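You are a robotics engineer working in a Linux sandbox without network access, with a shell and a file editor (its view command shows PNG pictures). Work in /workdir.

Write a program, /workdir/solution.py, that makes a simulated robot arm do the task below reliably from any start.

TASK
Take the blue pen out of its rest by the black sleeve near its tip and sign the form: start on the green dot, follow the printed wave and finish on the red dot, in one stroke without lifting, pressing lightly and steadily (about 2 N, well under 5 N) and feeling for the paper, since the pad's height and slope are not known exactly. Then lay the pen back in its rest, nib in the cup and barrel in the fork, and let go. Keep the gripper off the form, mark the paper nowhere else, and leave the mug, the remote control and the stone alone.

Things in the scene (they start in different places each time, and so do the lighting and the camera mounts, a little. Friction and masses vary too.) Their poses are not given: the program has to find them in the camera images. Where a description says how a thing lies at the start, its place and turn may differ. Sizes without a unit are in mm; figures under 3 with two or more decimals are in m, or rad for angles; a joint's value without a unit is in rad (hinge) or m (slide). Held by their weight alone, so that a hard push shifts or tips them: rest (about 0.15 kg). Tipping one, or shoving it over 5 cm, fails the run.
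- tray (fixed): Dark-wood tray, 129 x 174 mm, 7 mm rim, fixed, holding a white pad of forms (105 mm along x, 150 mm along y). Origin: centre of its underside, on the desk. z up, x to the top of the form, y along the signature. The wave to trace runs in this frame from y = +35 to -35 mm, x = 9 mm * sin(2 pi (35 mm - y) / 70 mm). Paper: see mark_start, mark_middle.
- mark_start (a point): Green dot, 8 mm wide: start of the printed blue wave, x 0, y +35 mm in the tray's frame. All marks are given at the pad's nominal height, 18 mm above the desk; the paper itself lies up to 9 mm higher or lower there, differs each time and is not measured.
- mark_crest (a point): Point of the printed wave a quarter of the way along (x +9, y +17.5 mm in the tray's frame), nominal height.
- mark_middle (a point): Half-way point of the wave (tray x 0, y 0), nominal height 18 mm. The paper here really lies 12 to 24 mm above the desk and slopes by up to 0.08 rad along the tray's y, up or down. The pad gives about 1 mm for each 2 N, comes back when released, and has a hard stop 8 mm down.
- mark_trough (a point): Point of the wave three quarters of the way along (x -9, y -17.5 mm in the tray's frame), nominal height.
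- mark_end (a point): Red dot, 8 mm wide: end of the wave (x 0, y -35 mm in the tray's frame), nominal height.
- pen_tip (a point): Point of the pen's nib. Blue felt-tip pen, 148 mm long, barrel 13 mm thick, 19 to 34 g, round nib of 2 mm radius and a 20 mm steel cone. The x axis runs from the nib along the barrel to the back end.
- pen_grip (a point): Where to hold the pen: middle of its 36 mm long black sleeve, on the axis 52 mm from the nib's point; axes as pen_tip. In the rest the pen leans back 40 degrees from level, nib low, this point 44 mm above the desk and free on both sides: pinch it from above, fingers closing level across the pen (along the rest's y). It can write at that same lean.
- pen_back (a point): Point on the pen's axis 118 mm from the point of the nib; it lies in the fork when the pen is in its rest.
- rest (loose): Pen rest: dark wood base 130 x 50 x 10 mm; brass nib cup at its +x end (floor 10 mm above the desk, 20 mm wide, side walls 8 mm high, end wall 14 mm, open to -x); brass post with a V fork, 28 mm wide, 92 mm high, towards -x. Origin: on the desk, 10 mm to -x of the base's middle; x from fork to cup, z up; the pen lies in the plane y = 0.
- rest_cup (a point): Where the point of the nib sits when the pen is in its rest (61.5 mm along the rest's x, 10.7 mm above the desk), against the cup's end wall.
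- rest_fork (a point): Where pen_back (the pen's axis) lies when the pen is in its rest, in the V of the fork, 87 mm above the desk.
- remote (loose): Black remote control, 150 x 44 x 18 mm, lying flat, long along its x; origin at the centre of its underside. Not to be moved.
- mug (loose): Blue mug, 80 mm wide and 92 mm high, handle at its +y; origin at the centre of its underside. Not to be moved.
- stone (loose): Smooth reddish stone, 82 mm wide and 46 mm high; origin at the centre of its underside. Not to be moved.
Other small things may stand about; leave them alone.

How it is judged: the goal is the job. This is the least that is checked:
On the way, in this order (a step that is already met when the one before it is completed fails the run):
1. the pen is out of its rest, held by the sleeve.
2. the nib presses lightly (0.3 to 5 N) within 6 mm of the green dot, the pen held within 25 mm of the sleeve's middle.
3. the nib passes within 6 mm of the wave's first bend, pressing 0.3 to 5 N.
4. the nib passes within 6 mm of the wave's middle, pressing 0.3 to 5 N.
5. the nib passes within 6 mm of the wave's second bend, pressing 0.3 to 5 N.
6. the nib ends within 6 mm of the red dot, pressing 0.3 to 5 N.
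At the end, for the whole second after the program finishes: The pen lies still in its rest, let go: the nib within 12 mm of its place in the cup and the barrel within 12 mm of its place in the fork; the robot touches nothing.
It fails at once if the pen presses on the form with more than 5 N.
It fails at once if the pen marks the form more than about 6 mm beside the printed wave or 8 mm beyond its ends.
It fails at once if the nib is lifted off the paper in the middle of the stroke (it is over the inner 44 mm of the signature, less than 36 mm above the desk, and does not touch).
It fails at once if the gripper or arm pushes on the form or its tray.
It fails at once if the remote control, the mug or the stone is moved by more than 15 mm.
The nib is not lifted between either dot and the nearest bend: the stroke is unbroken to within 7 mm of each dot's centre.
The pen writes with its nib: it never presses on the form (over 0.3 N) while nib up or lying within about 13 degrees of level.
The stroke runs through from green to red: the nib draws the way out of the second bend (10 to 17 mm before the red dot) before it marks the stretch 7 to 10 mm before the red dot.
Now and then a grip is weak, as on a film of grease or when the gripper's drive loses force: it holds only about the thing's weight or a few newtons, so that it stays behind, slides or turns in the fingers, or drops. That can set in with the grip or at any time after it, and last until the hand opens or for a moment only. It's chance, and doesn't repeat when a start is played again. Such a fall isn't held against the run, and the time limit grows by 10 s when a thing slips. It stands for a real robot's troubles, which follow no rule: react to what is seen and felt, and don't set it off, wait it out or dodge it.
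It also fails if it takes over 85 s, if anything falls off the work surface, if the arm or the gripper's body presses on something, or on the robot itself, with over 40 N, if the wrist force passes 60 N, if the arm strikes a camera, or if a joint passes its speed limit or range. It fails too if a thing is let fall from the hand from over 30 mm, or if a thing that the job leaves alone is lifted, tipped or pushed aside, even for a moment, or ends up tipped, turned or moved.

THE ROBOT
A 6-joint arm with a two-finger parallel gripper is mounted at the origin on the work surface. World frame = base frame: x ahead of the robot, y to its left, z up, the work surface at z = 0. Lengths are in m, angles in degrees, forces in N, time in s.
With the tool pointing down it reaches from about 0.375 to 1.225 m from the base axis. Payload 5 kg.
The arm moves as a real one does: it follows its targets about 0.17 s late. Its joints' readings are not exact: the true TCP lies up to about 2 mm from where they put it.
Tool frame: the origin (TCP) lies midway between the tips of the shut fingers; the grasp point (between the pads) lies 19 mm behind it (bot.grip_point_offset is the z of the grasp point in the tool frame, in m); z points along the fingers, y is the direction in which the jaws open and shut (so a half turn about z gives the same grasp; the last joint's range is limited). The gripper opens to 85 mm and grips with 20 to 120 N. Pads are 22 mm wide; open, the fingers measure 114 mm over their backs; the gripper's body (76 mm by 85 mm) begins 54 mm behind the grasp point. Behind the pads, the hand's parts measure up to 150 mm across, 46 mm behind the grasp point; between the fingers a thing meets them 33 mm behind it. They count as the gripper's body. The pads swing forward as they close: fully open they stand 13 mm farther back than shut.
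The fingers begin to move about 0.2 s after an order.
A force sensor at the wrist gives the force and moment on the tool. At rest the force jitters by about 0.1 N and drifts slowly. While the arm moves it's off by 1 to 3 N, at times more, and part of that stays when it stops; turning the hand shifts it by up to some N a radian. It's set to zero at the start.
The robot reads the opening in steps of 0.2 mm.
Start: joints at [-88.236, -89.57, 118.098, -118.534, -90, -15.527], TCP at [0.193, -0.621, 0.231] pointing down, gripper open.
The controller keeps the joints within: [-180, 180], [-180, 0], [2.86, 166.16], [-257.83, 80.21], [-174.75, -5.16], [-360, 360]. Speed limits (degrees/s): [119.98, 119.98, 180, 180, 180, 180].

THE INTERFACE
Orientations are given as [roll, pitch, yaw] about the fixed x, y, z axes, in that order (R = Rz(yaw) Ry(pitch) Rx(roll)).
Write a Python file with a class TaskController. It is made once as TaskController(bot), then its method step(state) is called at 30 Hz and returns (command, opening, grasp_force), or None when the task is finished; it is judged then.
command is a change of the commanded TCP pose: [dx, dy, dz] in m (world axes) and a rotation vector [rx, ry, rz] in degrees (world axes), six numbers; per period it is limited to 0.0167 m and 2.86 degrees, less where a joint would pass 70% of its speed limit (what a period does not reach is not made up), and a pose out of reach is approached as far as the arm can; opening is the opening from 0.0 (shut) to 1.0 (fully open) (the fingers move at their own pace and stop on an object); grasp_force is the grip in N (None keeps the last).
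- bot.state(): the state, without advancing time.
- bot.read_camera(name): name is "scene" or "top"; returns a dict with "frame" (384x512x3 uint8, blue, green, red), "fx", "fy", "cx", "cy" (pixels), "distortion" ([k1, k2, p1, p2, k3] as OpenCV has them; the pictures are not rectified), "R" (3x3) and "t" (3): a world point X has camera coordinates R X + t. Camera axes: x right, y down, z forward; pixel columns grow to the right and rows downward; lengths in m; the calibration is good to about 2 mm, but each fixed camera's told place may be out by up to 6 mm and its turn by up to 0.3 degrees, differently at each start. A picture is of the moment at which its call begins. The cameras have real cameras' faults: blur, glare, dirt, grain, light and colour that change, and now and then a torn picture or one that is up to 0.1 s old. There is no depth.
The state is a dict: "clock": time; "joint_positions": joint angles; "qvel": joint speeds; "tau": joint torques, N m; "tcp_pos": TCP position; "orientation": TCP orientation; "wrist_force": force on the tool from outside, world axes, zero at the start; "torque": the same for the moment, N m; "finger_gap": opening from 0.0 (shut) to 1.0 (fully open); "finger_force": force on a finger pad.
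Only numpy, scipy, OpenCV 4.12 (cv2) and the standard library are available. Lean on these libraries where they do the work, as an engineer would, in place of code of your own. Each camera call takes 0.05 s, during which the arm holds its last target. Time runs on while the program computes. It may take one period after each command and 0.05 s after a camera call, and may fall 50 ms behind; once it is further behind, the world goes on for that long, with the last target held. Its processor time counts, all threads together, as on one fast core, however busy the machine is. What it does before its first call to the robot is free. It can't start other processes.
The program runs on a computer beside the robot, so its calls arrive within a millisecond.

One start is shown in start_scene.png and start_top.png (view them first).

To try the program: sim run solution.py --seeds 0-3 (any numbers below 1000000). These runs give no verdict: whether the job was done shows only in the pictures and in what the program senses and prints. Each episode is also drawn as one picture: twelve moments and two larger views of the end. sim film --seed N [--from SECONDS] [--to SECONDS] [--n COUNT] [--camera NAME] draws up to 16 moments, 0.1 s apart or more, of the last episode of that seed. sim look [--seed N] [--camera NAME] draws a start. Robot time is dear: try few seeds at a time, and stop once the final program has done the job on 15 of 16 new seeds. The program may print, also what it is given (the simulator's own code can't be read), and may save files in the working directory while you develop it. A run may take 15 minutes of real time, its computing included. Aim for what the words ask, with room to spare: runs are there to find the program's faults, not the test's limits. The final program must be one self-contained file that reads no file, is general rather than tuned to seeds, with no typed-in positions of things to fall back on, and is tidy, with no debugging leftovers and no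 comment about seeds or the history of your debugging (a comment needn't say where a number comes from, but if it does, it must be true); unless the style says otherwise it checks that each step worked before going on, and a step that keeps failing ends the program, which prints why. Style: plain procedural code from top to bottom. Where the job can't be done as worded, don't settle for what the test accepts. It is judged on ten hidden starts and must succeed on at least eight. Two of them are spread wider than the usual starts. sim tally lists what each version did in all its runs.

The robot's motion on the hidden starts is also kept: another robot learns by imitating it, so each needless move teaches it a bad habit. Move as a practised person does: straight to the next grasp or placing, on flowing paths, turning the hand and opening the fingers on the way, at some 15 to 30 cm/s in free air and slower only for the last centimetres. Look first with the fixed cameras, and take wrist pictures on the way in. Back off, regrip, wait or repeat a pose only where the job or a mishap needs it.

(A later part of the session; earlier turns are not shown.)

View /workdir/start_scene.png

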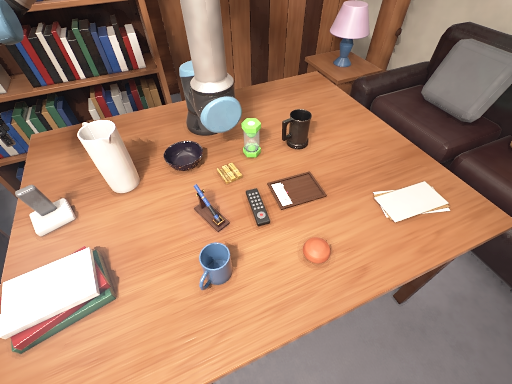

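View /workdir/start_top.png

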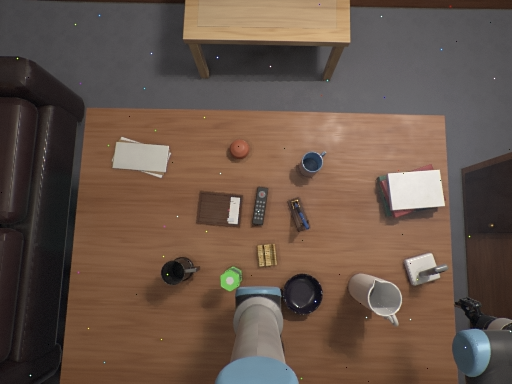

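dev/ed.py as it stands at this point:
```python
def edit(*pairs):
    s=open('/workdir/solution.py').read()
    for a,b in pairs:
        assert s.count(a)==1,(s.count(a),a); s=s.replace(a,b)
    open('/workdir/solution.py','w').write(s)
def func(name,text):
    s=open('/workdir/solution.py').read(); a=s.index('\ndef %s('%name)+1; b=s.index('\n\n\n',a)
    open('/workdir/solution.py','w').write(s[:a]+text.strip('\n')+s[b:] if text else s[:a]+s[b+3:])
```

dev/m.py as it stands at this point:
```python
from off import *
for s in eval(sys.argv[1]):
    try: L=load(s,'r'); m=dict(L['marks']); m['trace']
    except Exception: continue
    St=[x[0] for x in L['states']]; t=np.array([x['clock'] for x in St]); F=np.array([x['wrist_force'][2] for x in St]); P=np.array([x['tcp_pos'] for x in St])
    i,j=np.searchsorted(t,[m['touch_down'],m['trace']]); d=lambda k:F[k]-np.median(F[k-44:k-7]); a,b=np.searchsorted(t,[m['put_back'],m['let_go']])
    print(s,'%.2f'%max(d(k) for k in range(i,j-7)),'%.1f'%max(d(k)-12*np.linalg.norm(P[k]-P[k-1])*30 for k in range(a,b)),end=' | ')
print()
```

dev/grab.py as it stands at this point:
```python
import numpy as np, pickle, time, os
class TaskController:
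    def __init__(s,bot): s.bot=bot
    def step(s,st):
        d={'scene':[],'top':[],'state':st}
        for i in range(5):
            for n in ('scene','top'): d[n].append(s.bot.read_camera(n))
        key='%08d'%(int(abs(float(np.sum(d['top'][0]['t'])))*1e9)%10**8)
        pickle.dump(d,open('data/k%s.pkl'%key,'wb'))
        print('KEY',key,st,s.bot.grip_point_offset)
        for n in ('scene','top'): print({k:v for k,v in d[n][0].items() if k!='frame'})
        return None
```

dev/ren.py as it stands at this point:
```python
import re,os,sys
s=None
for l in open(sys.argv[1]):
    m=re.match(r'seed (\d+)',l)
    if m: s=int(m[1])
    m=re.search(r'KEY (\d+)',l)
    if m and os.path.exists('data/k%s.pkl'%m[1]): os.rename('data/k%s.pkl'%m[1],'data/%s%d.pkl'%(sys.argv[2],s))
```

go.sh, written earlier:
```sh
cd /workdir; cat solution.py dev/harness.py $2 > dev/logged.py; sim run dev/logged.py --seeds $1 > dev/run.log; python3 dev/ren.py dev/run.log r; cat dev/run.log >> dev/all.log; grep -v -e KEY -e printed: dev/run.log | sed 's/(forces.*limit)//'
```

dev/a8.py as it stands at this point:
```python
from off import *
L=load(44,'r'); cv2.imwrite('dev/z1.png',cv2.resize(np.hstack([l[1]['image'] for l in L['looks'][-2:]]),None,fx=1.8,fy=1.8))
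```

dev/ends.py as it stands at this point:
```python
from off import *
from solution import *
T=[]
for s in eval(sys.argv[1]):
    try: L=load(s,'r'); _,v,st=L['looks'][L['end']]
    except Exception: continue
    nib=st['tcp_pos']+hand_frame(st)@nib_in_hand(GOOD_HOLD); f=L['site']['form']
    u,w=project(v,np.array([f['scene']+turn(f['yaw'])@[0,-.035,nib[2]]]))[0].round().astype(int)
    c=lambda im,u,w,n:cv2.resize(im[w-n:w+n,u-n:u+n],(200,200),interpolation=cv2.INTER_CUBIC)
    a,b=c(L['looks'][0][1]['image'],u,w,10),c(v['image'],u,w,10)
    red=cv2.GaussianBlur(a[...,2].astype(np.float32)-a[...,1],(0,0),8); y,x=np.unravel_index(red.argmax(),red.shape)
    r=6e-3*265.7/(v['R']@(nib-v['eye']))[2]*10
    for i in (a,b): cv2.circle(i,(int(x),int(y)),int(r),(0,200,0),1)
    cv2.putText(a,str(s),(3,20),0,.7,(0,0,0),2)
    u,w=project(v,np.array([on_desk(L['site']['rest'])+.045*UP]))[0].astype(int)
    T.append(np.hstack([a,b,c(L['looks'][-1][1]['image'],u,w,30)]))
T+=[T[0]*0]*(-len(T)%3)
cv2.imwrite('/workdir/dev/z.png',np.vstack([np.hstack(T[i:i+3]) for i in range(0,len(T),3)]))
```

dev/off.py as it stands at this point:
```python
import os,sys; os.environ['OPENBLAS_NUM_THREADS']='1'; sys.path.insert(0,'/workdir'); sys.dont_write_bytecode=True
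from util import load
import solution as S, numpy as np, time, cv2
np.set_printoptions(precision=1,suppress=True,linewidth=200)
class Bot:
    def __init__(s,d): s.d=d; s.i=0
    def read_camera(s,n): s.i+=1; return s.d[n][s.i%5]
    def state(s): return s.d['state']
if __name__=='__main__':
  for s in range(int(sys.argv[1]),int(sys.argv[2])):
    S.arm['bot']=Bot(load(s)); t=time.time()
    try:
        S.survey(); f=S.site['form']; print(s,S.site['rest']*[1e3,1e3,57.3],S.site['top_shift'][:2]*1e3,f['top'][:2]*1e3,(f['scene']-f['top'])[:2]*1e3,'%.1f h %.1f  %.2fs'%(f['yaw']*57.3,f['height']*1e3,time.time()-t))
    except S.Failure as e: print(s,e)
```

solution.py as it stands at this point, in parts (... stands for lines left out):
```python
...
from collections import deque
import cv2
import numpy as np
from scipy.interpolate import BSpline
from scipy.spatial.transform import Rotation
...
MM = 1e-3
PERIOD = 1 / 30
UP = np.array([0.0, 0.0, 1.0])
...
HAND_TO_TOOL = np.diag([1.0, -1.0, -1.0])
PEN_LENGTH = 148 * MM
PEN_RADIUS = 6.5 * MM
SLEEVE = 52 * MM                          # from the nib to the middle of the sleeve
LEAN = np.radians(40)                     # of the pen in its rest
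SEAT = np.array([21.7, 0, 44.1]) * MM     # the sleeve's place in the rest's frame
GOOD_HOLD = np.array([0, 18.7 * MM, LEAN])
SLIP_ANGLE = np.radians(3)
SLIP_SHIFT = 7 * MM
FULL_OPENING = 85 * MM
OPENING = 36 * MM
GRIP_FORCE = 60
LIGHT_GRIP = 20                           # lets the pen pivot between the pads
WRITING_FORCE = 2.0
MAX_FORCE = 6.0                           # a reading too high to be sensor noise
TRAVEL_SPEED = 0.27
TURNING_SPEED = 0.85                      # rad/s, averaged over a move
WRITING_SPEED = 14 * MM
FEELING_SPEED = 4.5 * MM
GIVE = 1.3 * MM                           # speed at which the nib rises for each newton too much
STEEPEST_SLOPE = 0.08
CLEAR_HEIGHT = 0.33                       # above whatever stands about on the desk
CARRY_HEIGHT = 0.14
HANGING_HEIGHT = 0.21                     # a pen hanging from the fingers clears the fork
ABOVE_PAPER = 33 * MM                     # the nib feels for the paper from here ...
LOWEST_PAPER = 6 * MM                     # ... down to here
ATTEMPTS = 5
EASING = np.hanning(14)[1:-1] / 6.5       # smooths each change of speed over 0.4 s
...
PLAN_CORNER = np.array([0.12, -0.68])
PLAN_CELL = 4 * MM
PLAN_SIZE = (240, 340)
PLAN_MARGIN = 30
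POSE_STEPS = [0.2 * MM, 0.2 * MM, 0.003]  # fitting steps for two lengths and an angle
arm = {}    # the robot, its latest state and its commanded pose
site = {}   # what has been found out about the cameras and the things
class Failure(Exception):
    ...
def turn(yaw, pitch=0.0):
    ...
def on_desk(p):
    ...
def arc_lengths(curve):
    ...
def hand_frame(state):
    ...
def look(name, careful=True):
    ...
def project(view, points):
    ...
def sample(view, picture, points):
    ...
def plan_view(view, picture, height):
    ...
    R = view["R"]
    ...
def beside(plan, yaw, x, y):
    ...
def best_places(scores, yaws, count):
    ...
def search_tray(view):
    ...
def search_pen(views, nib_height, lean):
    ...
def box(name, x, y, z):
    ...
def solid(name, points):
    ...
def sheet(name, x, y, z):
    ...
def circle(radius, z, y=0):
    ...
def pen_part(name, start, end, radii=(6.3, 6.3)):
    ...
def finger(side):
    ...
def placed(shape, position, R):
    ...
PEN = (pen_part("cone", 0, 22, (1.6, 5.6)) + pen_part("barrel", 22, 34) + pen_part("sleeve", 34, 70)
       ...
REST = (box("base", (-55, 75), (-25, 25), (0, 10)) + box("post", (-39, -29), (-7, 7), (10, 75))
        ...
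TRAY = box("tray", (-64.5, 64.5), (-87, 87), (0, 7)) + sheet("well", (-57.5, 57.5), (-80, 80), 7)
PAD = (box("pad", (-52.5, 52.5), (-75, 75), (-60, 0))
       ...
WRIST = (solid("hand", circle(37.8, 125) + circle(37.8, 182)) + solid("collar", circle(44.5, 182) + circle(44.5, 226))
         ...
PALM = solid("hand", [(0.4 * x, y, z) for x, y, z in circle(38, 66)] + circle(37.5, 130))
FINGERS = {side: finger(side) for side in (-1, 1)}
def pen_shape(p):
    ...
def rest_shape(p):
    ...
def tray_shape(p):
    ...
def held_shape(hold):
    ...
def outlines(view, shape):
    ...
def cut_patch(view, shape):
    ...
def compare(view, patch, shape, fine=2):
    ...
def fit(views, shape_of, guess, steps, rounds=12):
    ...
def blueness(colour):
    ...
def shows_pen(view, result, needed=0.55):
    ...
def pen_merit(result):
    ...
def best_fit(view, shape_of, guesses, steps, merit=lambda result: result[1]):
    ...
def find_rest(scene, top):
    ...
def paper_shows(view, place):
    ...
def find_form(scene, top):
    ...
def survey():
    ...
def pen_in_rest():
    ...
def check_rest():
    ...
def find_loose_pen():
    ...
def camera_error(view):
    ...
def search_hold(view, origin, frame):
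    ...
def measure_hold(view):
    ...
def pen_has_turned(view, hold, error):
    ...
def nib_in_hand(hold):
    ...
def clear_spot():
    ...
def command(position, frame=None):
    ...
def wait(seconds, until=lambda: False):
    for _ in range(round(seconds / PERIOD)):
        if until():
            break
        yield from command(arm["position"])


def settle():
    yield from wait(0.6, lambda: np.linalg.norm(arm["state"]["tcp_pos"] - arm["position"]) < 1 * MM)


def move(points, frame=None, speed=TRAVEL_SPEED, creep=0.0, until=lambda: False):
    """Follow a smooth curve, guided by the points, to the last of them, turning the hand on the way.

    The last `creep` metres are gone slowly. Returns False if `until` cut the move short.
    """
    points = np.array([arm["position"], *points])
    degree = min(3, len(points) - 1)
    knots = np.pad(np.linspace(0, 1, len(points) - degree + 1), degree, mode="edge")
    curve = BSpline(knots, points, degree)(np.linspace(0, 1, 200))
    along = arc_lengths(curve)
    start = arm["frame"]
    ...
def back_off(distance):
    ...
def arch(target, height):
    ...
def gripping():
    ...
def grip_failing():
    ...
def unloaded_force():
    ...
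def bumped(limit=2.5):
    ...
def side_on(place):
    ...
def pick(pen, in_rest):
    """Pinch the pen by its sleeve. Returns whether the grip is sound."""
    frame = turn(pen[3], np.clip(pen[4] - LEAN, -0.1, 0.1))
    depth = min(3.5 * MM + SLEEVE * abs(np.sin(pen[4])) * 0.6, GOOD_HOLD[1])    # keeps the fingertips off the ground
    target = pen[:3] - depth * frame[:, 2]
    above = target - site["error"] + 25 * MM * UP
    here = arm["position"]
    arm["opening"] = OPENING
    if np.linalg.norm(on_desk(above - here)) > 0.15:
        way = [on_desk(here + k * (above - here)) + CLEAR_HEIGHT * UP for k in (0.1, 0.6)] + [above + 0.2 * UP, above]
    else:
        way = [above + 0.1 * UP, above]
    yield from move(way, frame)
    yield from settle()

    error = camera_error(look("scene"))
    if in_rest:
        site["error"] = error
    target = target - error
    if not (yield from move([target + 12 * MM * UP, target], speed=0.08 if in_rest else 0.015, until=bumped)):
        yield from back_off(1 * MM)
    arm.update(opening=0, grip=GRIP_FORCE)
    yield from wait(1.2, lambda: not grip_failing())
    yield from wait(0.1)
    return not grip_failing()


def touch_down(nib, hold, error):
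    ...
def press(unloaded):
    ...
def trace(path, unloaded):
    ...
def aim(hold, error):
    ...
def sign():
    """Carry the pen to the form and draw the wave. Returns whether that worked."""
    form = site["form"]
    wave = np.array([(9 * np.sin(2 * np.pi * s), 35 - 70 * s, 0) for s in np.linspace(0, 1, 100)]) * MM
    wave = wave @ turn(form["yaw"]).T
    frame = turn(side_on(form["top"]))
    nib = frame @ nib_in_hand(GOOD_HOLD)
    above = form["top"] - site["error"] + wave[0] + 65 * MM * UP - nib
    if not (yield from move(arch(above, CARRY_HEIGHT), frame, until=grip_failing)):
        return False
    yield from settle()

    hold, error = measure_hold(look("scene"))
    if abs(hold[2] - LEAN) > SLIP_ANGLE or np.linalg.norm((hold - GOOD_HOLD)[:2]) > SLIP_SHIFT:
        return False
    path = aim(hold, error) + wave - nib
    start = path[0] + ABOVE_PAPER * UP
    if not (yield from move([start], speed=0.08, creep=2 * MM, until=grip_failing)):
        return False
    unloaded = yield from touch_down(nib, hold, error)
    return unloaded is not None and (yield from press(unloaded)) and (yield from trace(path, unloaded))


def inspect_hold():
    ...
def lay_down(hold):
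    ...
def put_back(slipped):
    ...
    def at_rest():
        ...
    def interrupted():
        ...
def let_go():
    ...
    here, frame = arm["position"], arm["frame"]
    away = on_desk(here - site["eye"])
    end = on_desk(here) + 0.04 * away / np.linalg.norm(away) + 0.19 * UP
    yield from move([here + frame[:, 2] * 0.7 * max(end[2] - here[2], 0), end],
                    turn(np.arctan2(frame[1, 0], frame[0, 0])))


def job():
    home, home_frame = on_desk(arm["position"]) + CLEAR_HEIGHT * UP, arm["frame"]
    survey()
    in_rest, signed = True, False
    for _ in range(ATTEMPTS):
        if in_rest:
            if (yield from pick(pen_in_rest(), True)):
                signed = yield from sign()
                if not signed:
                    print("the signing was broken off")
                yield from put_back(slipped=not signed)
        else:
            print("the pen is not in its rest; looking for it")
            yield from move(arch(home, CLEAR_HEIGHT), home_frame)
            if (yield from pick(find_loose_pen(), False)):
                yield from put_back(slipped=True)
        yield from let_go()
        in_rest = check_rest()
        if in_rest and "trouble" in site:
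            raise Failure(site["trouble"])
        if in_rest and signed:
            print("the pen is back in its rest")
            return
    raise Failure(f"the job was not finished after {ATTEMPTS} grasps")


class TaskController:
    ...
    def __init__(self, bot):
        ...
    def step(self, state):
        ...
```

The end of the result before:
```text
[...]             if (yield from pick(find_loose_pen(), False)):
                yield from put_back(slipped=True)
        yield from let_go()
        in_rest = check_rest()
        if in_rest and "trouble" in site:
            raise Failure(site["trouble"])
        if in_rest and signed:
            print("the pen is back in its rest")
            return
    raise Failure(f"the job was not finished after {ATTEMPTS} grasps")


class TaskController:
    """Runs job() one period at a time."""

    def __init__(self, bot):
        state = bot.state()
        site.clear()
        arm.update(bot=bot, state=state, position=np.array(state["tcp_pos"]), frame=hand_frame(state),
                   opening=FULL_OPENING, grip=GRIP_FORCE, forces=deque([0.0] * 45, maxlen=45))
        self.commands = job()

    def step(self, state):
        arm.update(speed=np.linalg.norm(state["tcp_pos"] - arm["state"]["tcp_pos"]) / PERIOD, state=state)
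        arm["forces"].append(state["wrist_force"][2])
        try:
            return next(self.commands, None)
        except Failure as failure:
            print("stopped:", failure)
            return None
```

```bash
cd /workdir/dev; python3 - <<'E'
from ed import *
func('settle','''
def settle():
    """Let the arm catch up. If the controller has cut a move short, go on from where the arm is."""
    def arrived():
        return np.linalg.norm(arm["state"]["tcp_pos"] - arm["position"]) < 1 * MM

    yield from wait(0.7, arrived)
    if not arrived():
        arm.update(position=np.array(arm["state"]["tcp_pos"]), frame=hand_frame(arm["state"]))
''')
edit(("target], speed=0.08 if in_rest else 0.015, until=bumped)","target], frame, 0.08 if in_rest else 0.015, until=bumped)"),("move([start], speed=0.08,","move([start], frame, speed=0.08,"),
("    depth = min(3.5 * MM + SLEEVE * abs(np.sin(pen[4])) * 0.6, GOOD_HOLD[1])    # keeps the fingertips off the ground\n","    # The flatter the pen lies, the less room the fingertips have below it.\n    depth = min(3.5 * MM + 0.6 * SLEEVE * abs(np.sin(pen[4])), GOOD_HOLD[1])\n"),
("def job():\n",'def job():\n    """Take the pen, sign, put it back. After a slip the pen goes back to its rest and is taken afresh."""\n'))
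E
cd ..; sed -i 's/red=cv2.GaussianBlur(a\[...,2\].astype(np.float32)-a\[...,1\],(0,0),8);/red=cv2.GaussianBlur(a[...,2].astype(np.float32)-a[...,1],(0,0),8)*np.pad(np.ones((90,90)),55);/' dev/ends.py
bash dev/go.sh 100-107 | grep -v -e camera_error -e drawn -e let_go -e 'sign True' -e 'trace True' -e 'check_rest True' -e ' aim' -e 'pick True'; python3 dev/ends.py 'range(100,108)'; python3 dev/m.py 'range(100,108)'
cat > dev/diff.py <<'E'
from off import *
T=[]
for s in range(100,108):
    L=load(s,'r'); sc=[l for l in L['looks'] if l[0]=='scene']; a,b=[cv2.cvtColor(sc[i][1]['image'],cv2.COLOR_BGR2GRAY)[80:330,:450] for i in (0,-1)]; T.append(cv2.merge([a,b,a]))
    P=np.array([x[0]['tcp_pos'] for x in L['states']]); n=np.linalg.norm(P[:,:2]-[.241,-.383],axis=1)<.13; print(s,'lowest TCP near jug',P[n,2].min().round(3) if n.any() else None)
cv2.imwrite('dev/z1.png',np.vstack([np.hstack(T[:4]),np.hstack(T[4:])]))
E
python3 dev/diff.py
```

View /workdir/dev/z.png

View /workdir/dev/z1.png

```text
seed 100: ran (26.45 s, 1.88 s of it while the program computed)
  peaks : {'wrist_N': 2.1, 'joint_speed': 0.31}
      9.7 measure_hold [-0.8 17.4 40.  -1.1  6.7  0. ]
    10.6-13.1 touch_down -0.0729408286917416 nibz 22.7
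    13.1-14.0 press True nibz 21.8
    signed, pressing 1.9 N (1.4 to 2.6 N)
    20.1-23.6 put_back None nibz 13.0
    the pen is back in its rest
    scene-top [2.7 3.3]
    force drops [(23.8, 0)]
seed 101: ran (27.77 s, 1.5 s of it while the program computed)
  peaks : {'wrist_N': 2.2, 'joint_speed': 0.35}
      10.9 measure_hold [-2.3 16.4 40.6  2.8  3.5  0. ]
    11.8-14.4 touch_down -0.20913432891355954 nibz 22.5
    14.4-15.0 press True nibz 22.1
    signed, pressing 1.9 N (1.4 to 2.5 N)
    21.1-24.9 put_back None nibz 13.0
    the pen is back in its rest
    scene-top [1.7 1.1]
    force drops [(25.1, 0)]
seed 102: ran (27.12 s, 1.72 s of it while the program computed)
  peaks : {'wrist_N': 2.98, 'joint_speed': 0.23}
      9.6 measure_hold [ 1.3 17.7 40.3 -5.9  0.1  0. ]
    10.5-14.6 touch_down -0.01466020547014274 nibz 16.2
    14.6-15.4 press True nibz 15.6
    signed, pressing 2.2 N (1.6 to 2.8 N)
    21.4-24.3 put_back None nibz 13.0
    the pen is back in its rest
    scene-top [-0.7  0.1]
    force drops [(24.5, 0)]
seed 103: ran (25.06 s, 1.99 s of it while the program computed)
  peaks : {'wrist_N': 2.43, 'joint_speed': 0.51}
      10.4 measure_hold [-1.1 16.6 40.2  0.5 -4.8  0. ]
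    11.3-12.2 touch_down -0.2134950418264074 nibz 29.6
    12.2-12.8 press True nibz 29.3
    signed, pressing 2.0 N (1.4 to 2.6 N)
    18.9-22.2 put_back None nibz 13.0
    the pen is back in its rest
    scene-top [1.4 0.1]
    force drops [(22.5, 0)]
seed 104: ran (23.58 s, 1.48 s of it while the program computed)
  peaks : {'wrist_N': 2.96, 'joint_speed': 0.23}
      9.2 measure_hold [-0.5 17.9 40.8  4.3 -0.2  0. ]
    10.1-11.1 touch_down -0.08332861436763195 nibz 29.4
    11.1-11.6 press True nibz 29.1
    signed, pressing 2.0 N (1.5 to 2.7 N)
    17.7-20.8 put_back None nibz 13.0
    the pen is back in its rest
    scene-top [ 0.6 -0.4]
    force drops [(21.0, 0)]
seed 105: ran (23.83 s, 1.6 s of it while the program computed)
  peaks : {'wrist_N': 2.27, 'joint_speed': 0.24}
      9.5 measure_hold [ -2.2  18.3  41.9 -10.8   2.9   0. ]
    10.3-11.3 touch_down -0.20740497288185528 nibz 29.4
    11.3-11.8 press True nibz 29.2
    signed, pressing 2.0 N (1.6 to 2.6 N)
    17.9-21.1 put_back None nibz 13.0
    the pen is back in its rest
    scene-top [-3.9  4. ]
    force drops [(21.3, 0)]
seed 106: ran (4.93 s, 2.73 s of it while the program computed)
  peaks : {'wrist_N': 0.03, 'joint_speed': 0.0}
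    stopped: there is no paper to sign: the tray shows bare wood where the wave should be
    force drops []
seed 107: ran (25.71 s, 1.79 s of it while the program computed)
  peaks : {'wrist_N': 2.47, 'joint_speed': 0.27}
      9.6 measure_hold [ 3.  17.4 40.1  8.  -4.5  0. ]
    10.4-12.6 touch_down -0.062394677923500536 nibz 24.5
    12.6-13.3 press True nibz 23.9
    signed, pressing 1.8 N (1.2 to 2.6 N)
    19.4-22.9 put_back None nibz 13.0
    the pen is back in its rest
    scene-top [ 0.1 -1.2]
    force drops [(23.1, 0)]
8 run
100 1.51 -0.0 | 101 1.48 0.1 | 102 1.45 0.2 | 103 1.93 -0.1 | 104 1.66 -0.0 | 105 1.95 0.4 | 107 1.32 0.5 | 
100 lowest TCP near jug 0.305
101 lowest TCP near jug 0.294
102 lowest TCP near jug 0.314
103 lowest TCP near jug 0.301
104 lowest TCP near jug None
105 lowest TCP near jug 0.318
106 lowest TCP near jug None
107 lowest TCP near jug None
```

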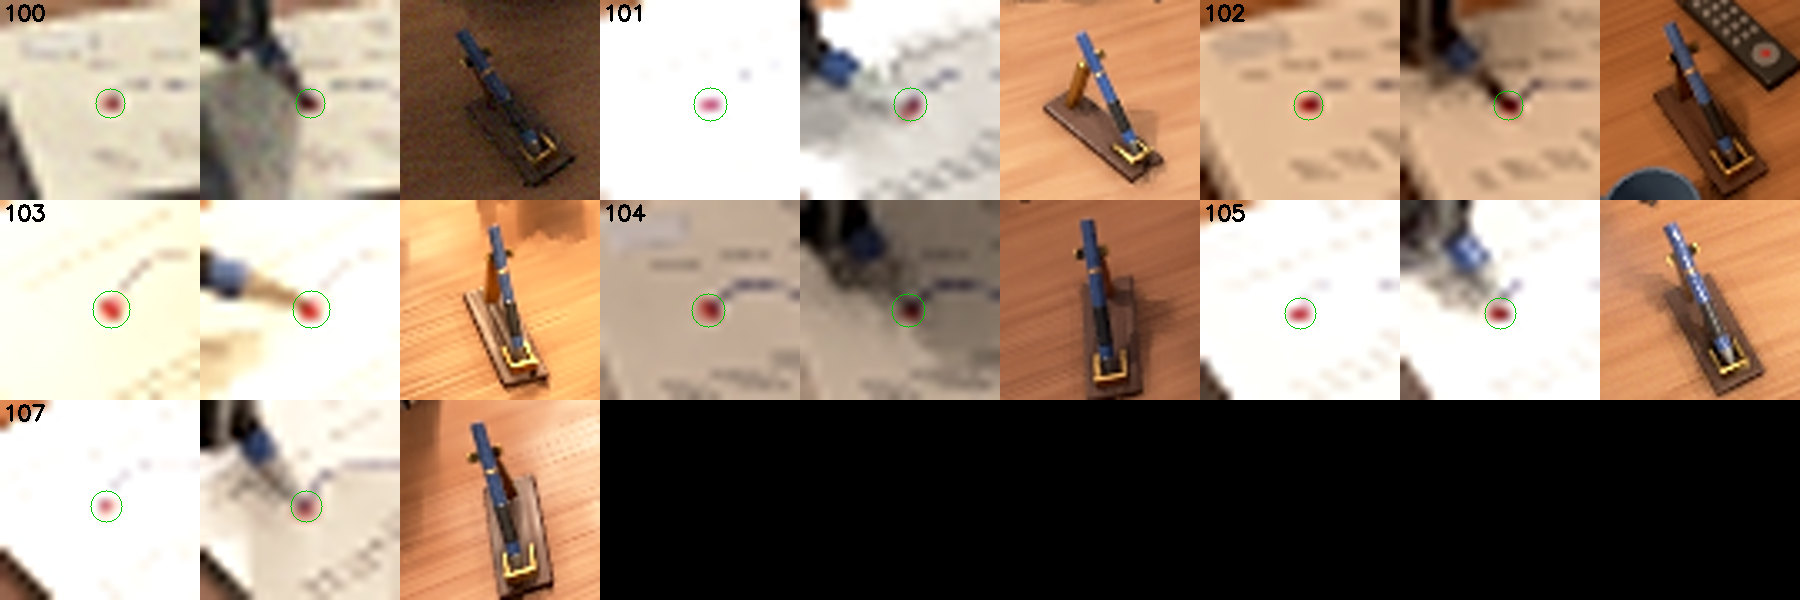

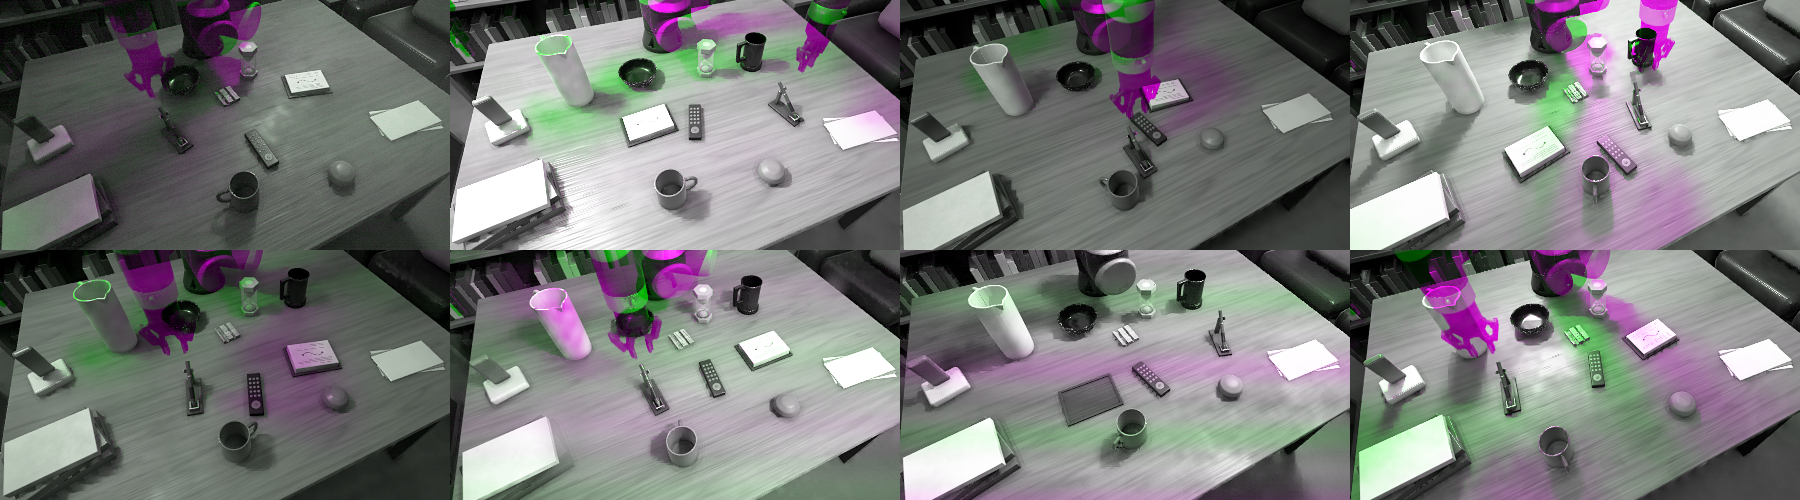

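```bash
cd /workdir; awk 'length>120' solution.py; grep -n -i -e seed -e pickle -e 'open(' solution.py; sim run solution.py --seeds 200-215 | tee dev/final.log | grep -v -e printed: | sed 's/(forces.*limit)//'
```

```text
seed 200: ran (22.77 s, 1.38 s of it while the program computed)
  peaks : {'wrist_N': 2.63, 'joint_speed': 0.25}
    signed, pressing 2.0 N (1.2 to 2.8 N)
    the pen is back in its rest
seed 201: ran (25.7 s, 1.48 s of it while the program computed)
  peaks : {'wrist_N': 2.08, 'joint_speed': 0.28}
    signed, pressing 1.8 N (1.0 to 2.4 N)
    the pen is back in its rest
seed 202: ran (23.12 s, 1.57 s of it while the program computed)
  peaks : {'wrist_N': 2.54, 'joint_speed': 0.22}
    signed, pressing 2.0 N (1.4 to 2.6 N)
    the pen is back in its rest
seed 203: ran (5.77 s, 3.57 s of it while the program computed)
  peaks : {'wrist_N': 0.03, 'joint_speed': 0.0}
    stopped: the pen was not found in its rest
seed 204: ran (23.7 s, 1.62 s of it while the program computed)
  peaks : {'wrist_N': 2.42, 'joint_speed': 0.22}
    signed, pressing 2.0 N (1.1 to 2.6 N)
    the pen is back in its rest
seed 205: ran (29.32 s, 1.48 s of it while the program computed)
  peaks : {'wrist_N': 2.27, 'joint_speed': 0.23}
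    the signing was broken off
    signed, pressing 2.0 N (1.4 to 2.7 N)
    the pen is back in its rest
seed 206: ran (25.13 s, 1.25 s of it while the program computed)
  peaks : {'wrist_N': 2.26, 'joint_speed': 0.27}
    signed, pressing 1.8 N (1.1 to 2.8 N)
    the pen is back in its rest
seed 207: ran (23.47 s, 1.36 s of it while the program computed)
  peaks : {'wrist_N': 2.29, 'joint_speed': 0.25}
    signed, pressing 2.0 N (1.4 to 2.6 N)
    the pen is back in its rest
seed 208: ran (25.12 s, 1.38 s of it while the program computed)
  peaks : {'wrist_N': 2.33, 'joint_speed': 0.31}
    signed, pressing 1.9 N (1.3 to 2.7 N)
    the pen is back in its rest
seed 209: ran (26.47 s, 1.49 s of it while the program computed)
  peaks : {'wrist_N': 2.28, 'joint_speed': 0.38}
    signed, pressing 1.8 N (0.8 to 2.6 N)
    the pen is back in its rest
seed 210: ran (26.26 s, 1.56 s of it while the program computed)
  peaks : {'wrist_N': 1.99, 'joint_speed': 0.52}
    signed, pressing 1.8 N (1.1 to 2.4 N)
    the pen is back in its rest
seed 211: ran (5.34 s, 3.14 s of it while the program computed)
  peaks : {'wrist_N': 0.03, 'joint_speed': 0.0}
    stopped: there is no paper to sign: the tray shows bare wood where the wave should be
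seed 212: ran (5.59 s, 3.39 s of it while the program computed)
  peaks : {'wrist_N': 0.03, 'joint_speed': 0.0}
    stopped: there is no paper to sign: the tray shows bare wood where the wave should be
seed 213: ran (25.51 s, 1.43 s of it while the program computed)
  peaks : {'wrist_N': 2.38, 'joint_speed': 0.43}
    signed, pressing 2.0 N (1.3 to 2.6 N)
    the pen is back in its rest
seed 214: ran (5.59 s, 3.39 s of it while the program computed)
  peaks : {'wrist_N': 0.03, 'joint_speed': 0.0}
    stopped: there is no paper to sign: the tray shows bare wood where the wave should be
seed 215: ran (5.56 s, 3.36 s of it while the program computed)
  peaks : {'wrist_N': 0.03, 'joint_speed': 0.0}
    stopped: there is no paper to sign: the tray shows bare wood where the wave should be
seed 200 drawn, picture: /workdir/pics/film_102_200.png
seed 201 drawn, picture: /workdir/pics/film_102_201.png
seed 202 drawn, picture: /workdir/pics/film_102_202.png
seed 204 drawn, picture: /workdir/pics/film_102_204.png
seed 205 drawn, picture: /workdir/pics/film_102_205.png
seed 206 drawn, picture: /workdir/pics/film_102_206.png
seed 207 drawn, picture: /workdir/pics/film_102_207.png
seed 208 drawn, picture: /workdir/pics/film_102_208.png
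seed 209 drawn, picture: /workdir/pics/film_102_209.png
seed 210 drawn, picture: /workdir/pics/film_102_210.png
seed 213 drawn, picture: /workdir/pics/film_102_213.png
16 run
```

```bash
cd /workdir; sim run dev/grab.py --seeds 203,211,212,214,215,300-339 > dev/grab3.log; python3 dev/ren.py dev/grab3.log s
cat > dev/b1.py <<'E'
from off import *
from solution import *
arm['bot']=Bot(load(203)); scene,top=look('scene'),look('top')
for place in search_pen([scene,top],.0107,LEAN):
    g=fit([top, scene], rest_shape, place - turn(place[2]) @ on_desk(SEAT), POSE_STEPS, rounds=2); r=best_fit(scene,rest_shape,[g[0]],POSE_STEPS)
    print(place*[1e3,1e3,57.3],g[1],r[0]*[1e3,1e3,57.3],r[1],blueness(r[2]['barrel']))
cv2.imwrite('dev/z.png',np.vstack([np.hstack([load(203)['top'][0]['frame']]+[load(s)['scene'][0]['frame'] for s in (203,211)]),np.hstack([load(s)['scene'][0]['frame'] for s in (212,214,215)])]))
E
python3 dev/b1.py; python3 dev/off.py 300 340 2>&1 | head -3; sed -i "s/'%.1f h %.1f  %.2fs'%(f\['yaw'\]\*57.3,f\['height'\]\*1e3,/'%.1f  %.2fs'%(f['yaw']*57.3,/" dev/off.py; python3 dev/off.py 300 340
```

View /workdir/dev/z.png

```text
[592.8 -70.2   6. ] 0.5121186450825472 [576.  -77.7   8.8] 0.5030354263908133 0.011827081507673833
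[672.  -74.8 162. ] 0.2481240670072949 [700.  -84.4 161.3] 0.381880256851289 -0.01084772936222014
[590.1 125.6 126. ] 0.1514709246297276 [598.7 109.8 123.6] 0.16597546701840704 -0.015611002839642618
[303.5 271.3 138. ] -0.39237515150822133 [308.1 265.6 137.7] 0.09179001794187225 -0.11029099774745331
Traceback (most recent call last):
  File "/workdir/dev/off.py", line 13, in <module>
    S.survey(); f=S.site['form']; print(s,S.site['rest']*[1e3,1e3,57.3],S.site['top_shift'][:2]*1e3,f['top'][:2]*1e3,(f['scene']-f['top'])[:2]*1e3,'%.1f h %.1f  %.2fs'%(f['yaw']*57.3,f['height']*1e3,time.time()-t))
300 [623.  153.  -20.9] [ 3.1 -0.5] [ 438.9 -190.2] [ 1.6 -0.2] -8.8  1.53s
301 [520.4 282.4 -17.8] [ 6.8 11.7] [ 557.8 -180.1] [-2.2  0.9] 14.7  1.93s
302 [438.1 302.6  32.4] [1.7 2.7] [ 531.6 -176.4] [3.2 0.3] 2.0  1.64s
303 [528.7 232.7  12.5] [-2.8 -3.6] [ 543.4 -231.1] [-1.2 -0.4] -8.1  1.82s
304 [ 579.9 -142.2  -32.2] [-0.5 -8. ] [418.9 136.7] [ 0.2 -1.4] 4.4  1.89s
305 [496.  145.  -24.4] [-4.6 -1.6] [ 535.8 -120.7] [1.3 0.4] 1.8  1.75s
306 there is no paper to sign: the tray shows bare wood where the wave should be
307 [ 403.6 -183.8    5. ] [-5.1 -6.4] [531.6 212. ] [-2.8  2.3] 13.9  1.69s
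308 [477.5 302.5  32.8] [ 5.4 -6.3] [ 450.8 -254.2] [2.2 4.3] 0.1  1.83s
309 [ 427.2 -294.7   -7.3] [-4.4  5.8] [535.5 266.4] [0.4 1.6] 4.2  1.72s
310 there is no paper to sign: the tray shows bare wood where the wave should be
311 there is no paper to sign: the tray shows bare wood where the wave should be
312 [ 451.4 -189.2  -11.7] [0.6 5.6] [527.9 135.4] [2.3 2. ] -16.6  1.78s
313 [ 546.7 -211.5   12.2] [-3.7 -9.8] [437.8 290.6] [2.8 2. ] -3.4  1.80s
314 there is no paper to sign: the tray shows bare wood where the wave should be
315 [ 476.7 -150.1   31.1] [7.2 4.3] [667.  122.7] [ 0.2 -0.1] 7.8  1.63s
316 [ 378.  -263.2   17.3] [ 4.7 -4. ] [560.2 164.8] [-3.4 -1.5] 0.4  1.95s
317 there is no paper to sign: the tray shows bare wood where the wave should be
318 [ 431.2 -175.2  -20.3] [4. 0.] [546.3 304.4] [ 0.6 -0. ] -13.6  1.46s
319 [591.  244.7  24.8] [-2.8 -4.4] [ 446. -315.] [-0.2 -2.6] -7.6  1.68s
320 there is no paper to sign: the tray shows bare wood where the wave should be
321 [557.8 205.4 -30.3] [ 0.9 -4.6] [ 516.6 -173. ] [-0.1 -1.3] 7.5  1.99s
322 there is no paper to sign: the tray shows bare wood where the wave should be
323 [562.4 130.8  26.8] [-4.2  6.6] [ 576.4 -164.6] [ 0.3 -0.5] 8.4  2.13s
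324 there is no paper to sign: the tray shows bare wood where the wave should be
325 [ 404.2 -257.2    8.1] [4.4 8.8] [627.8 247.8] [-2.3  3.4] 4.9  1.76s
326 [ 460.4 -113.7   -1.7] [-1.3 -2.4] [553.1 286.4] [-3.1 -3.3] 14.8  1.48s
327 [ 595.5 -289.8   25.5] [8.1 9.1] [537.2 184.4] [-0.1 -1.3] -12.5  1.80s
328 [ 520.  -136.8   33.2] [2.2 1.9] [577.4 226.7] [2.2 0.4] 5.9  1.60s
329 [441.8 202.9   3.1] [ 2.  12.1] [ 412.  -258.4] [ 1.8 -1.3] 16.7  2.08s
330 [ 586.  -179.4   -8.5] [-1.7  0.6] [560.7 229.2] [-0.7  2.8] -7.5  1.66s
331 [613.2 181.2 -10.6] [ 0.2 -1. ] [661.4 -99.5] [0.4 0.7] -6.8  1.47s
332 [ 439.  -250.    -7.4] [-8.2  4.9] [411.9 275.1] [0.8 6. ] 5.3  1.87s
333 there is no paper to sign: the tray shows bare wood where the wave should be
334 [ 563.8 -291.3    0.8] [-4.   3.3] [406.4 179. ] [-0.2  1.8] -6.2  1.63s
335 [604.5 177.4 -30.1] [-1.7  5.4] [ 498.2 -289.4] [1.7 0.4] -4.4  1.77s
336 [661.  108.2 -45.7] [ 2.  -5.2] [ 608.  -259.6] [-2.3  1. ] -15.4  1.63s
337 [497.5 103.3 -11.6] [-1.4  3.1] [ 529.5 -188.9] [-1.  -0.2] 14.5  1.35s
338 [569.1 248.1  -5. ] [-5.5  7.2] [ 544.3 -224.6] [0.7 0.2] 3.6  1.57s
339 [525.7 150.3  -7.5] [-4.7 -7.6] [ 597.7 -131.1] [-0.8 -1.4] 12.1  1.70s
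```

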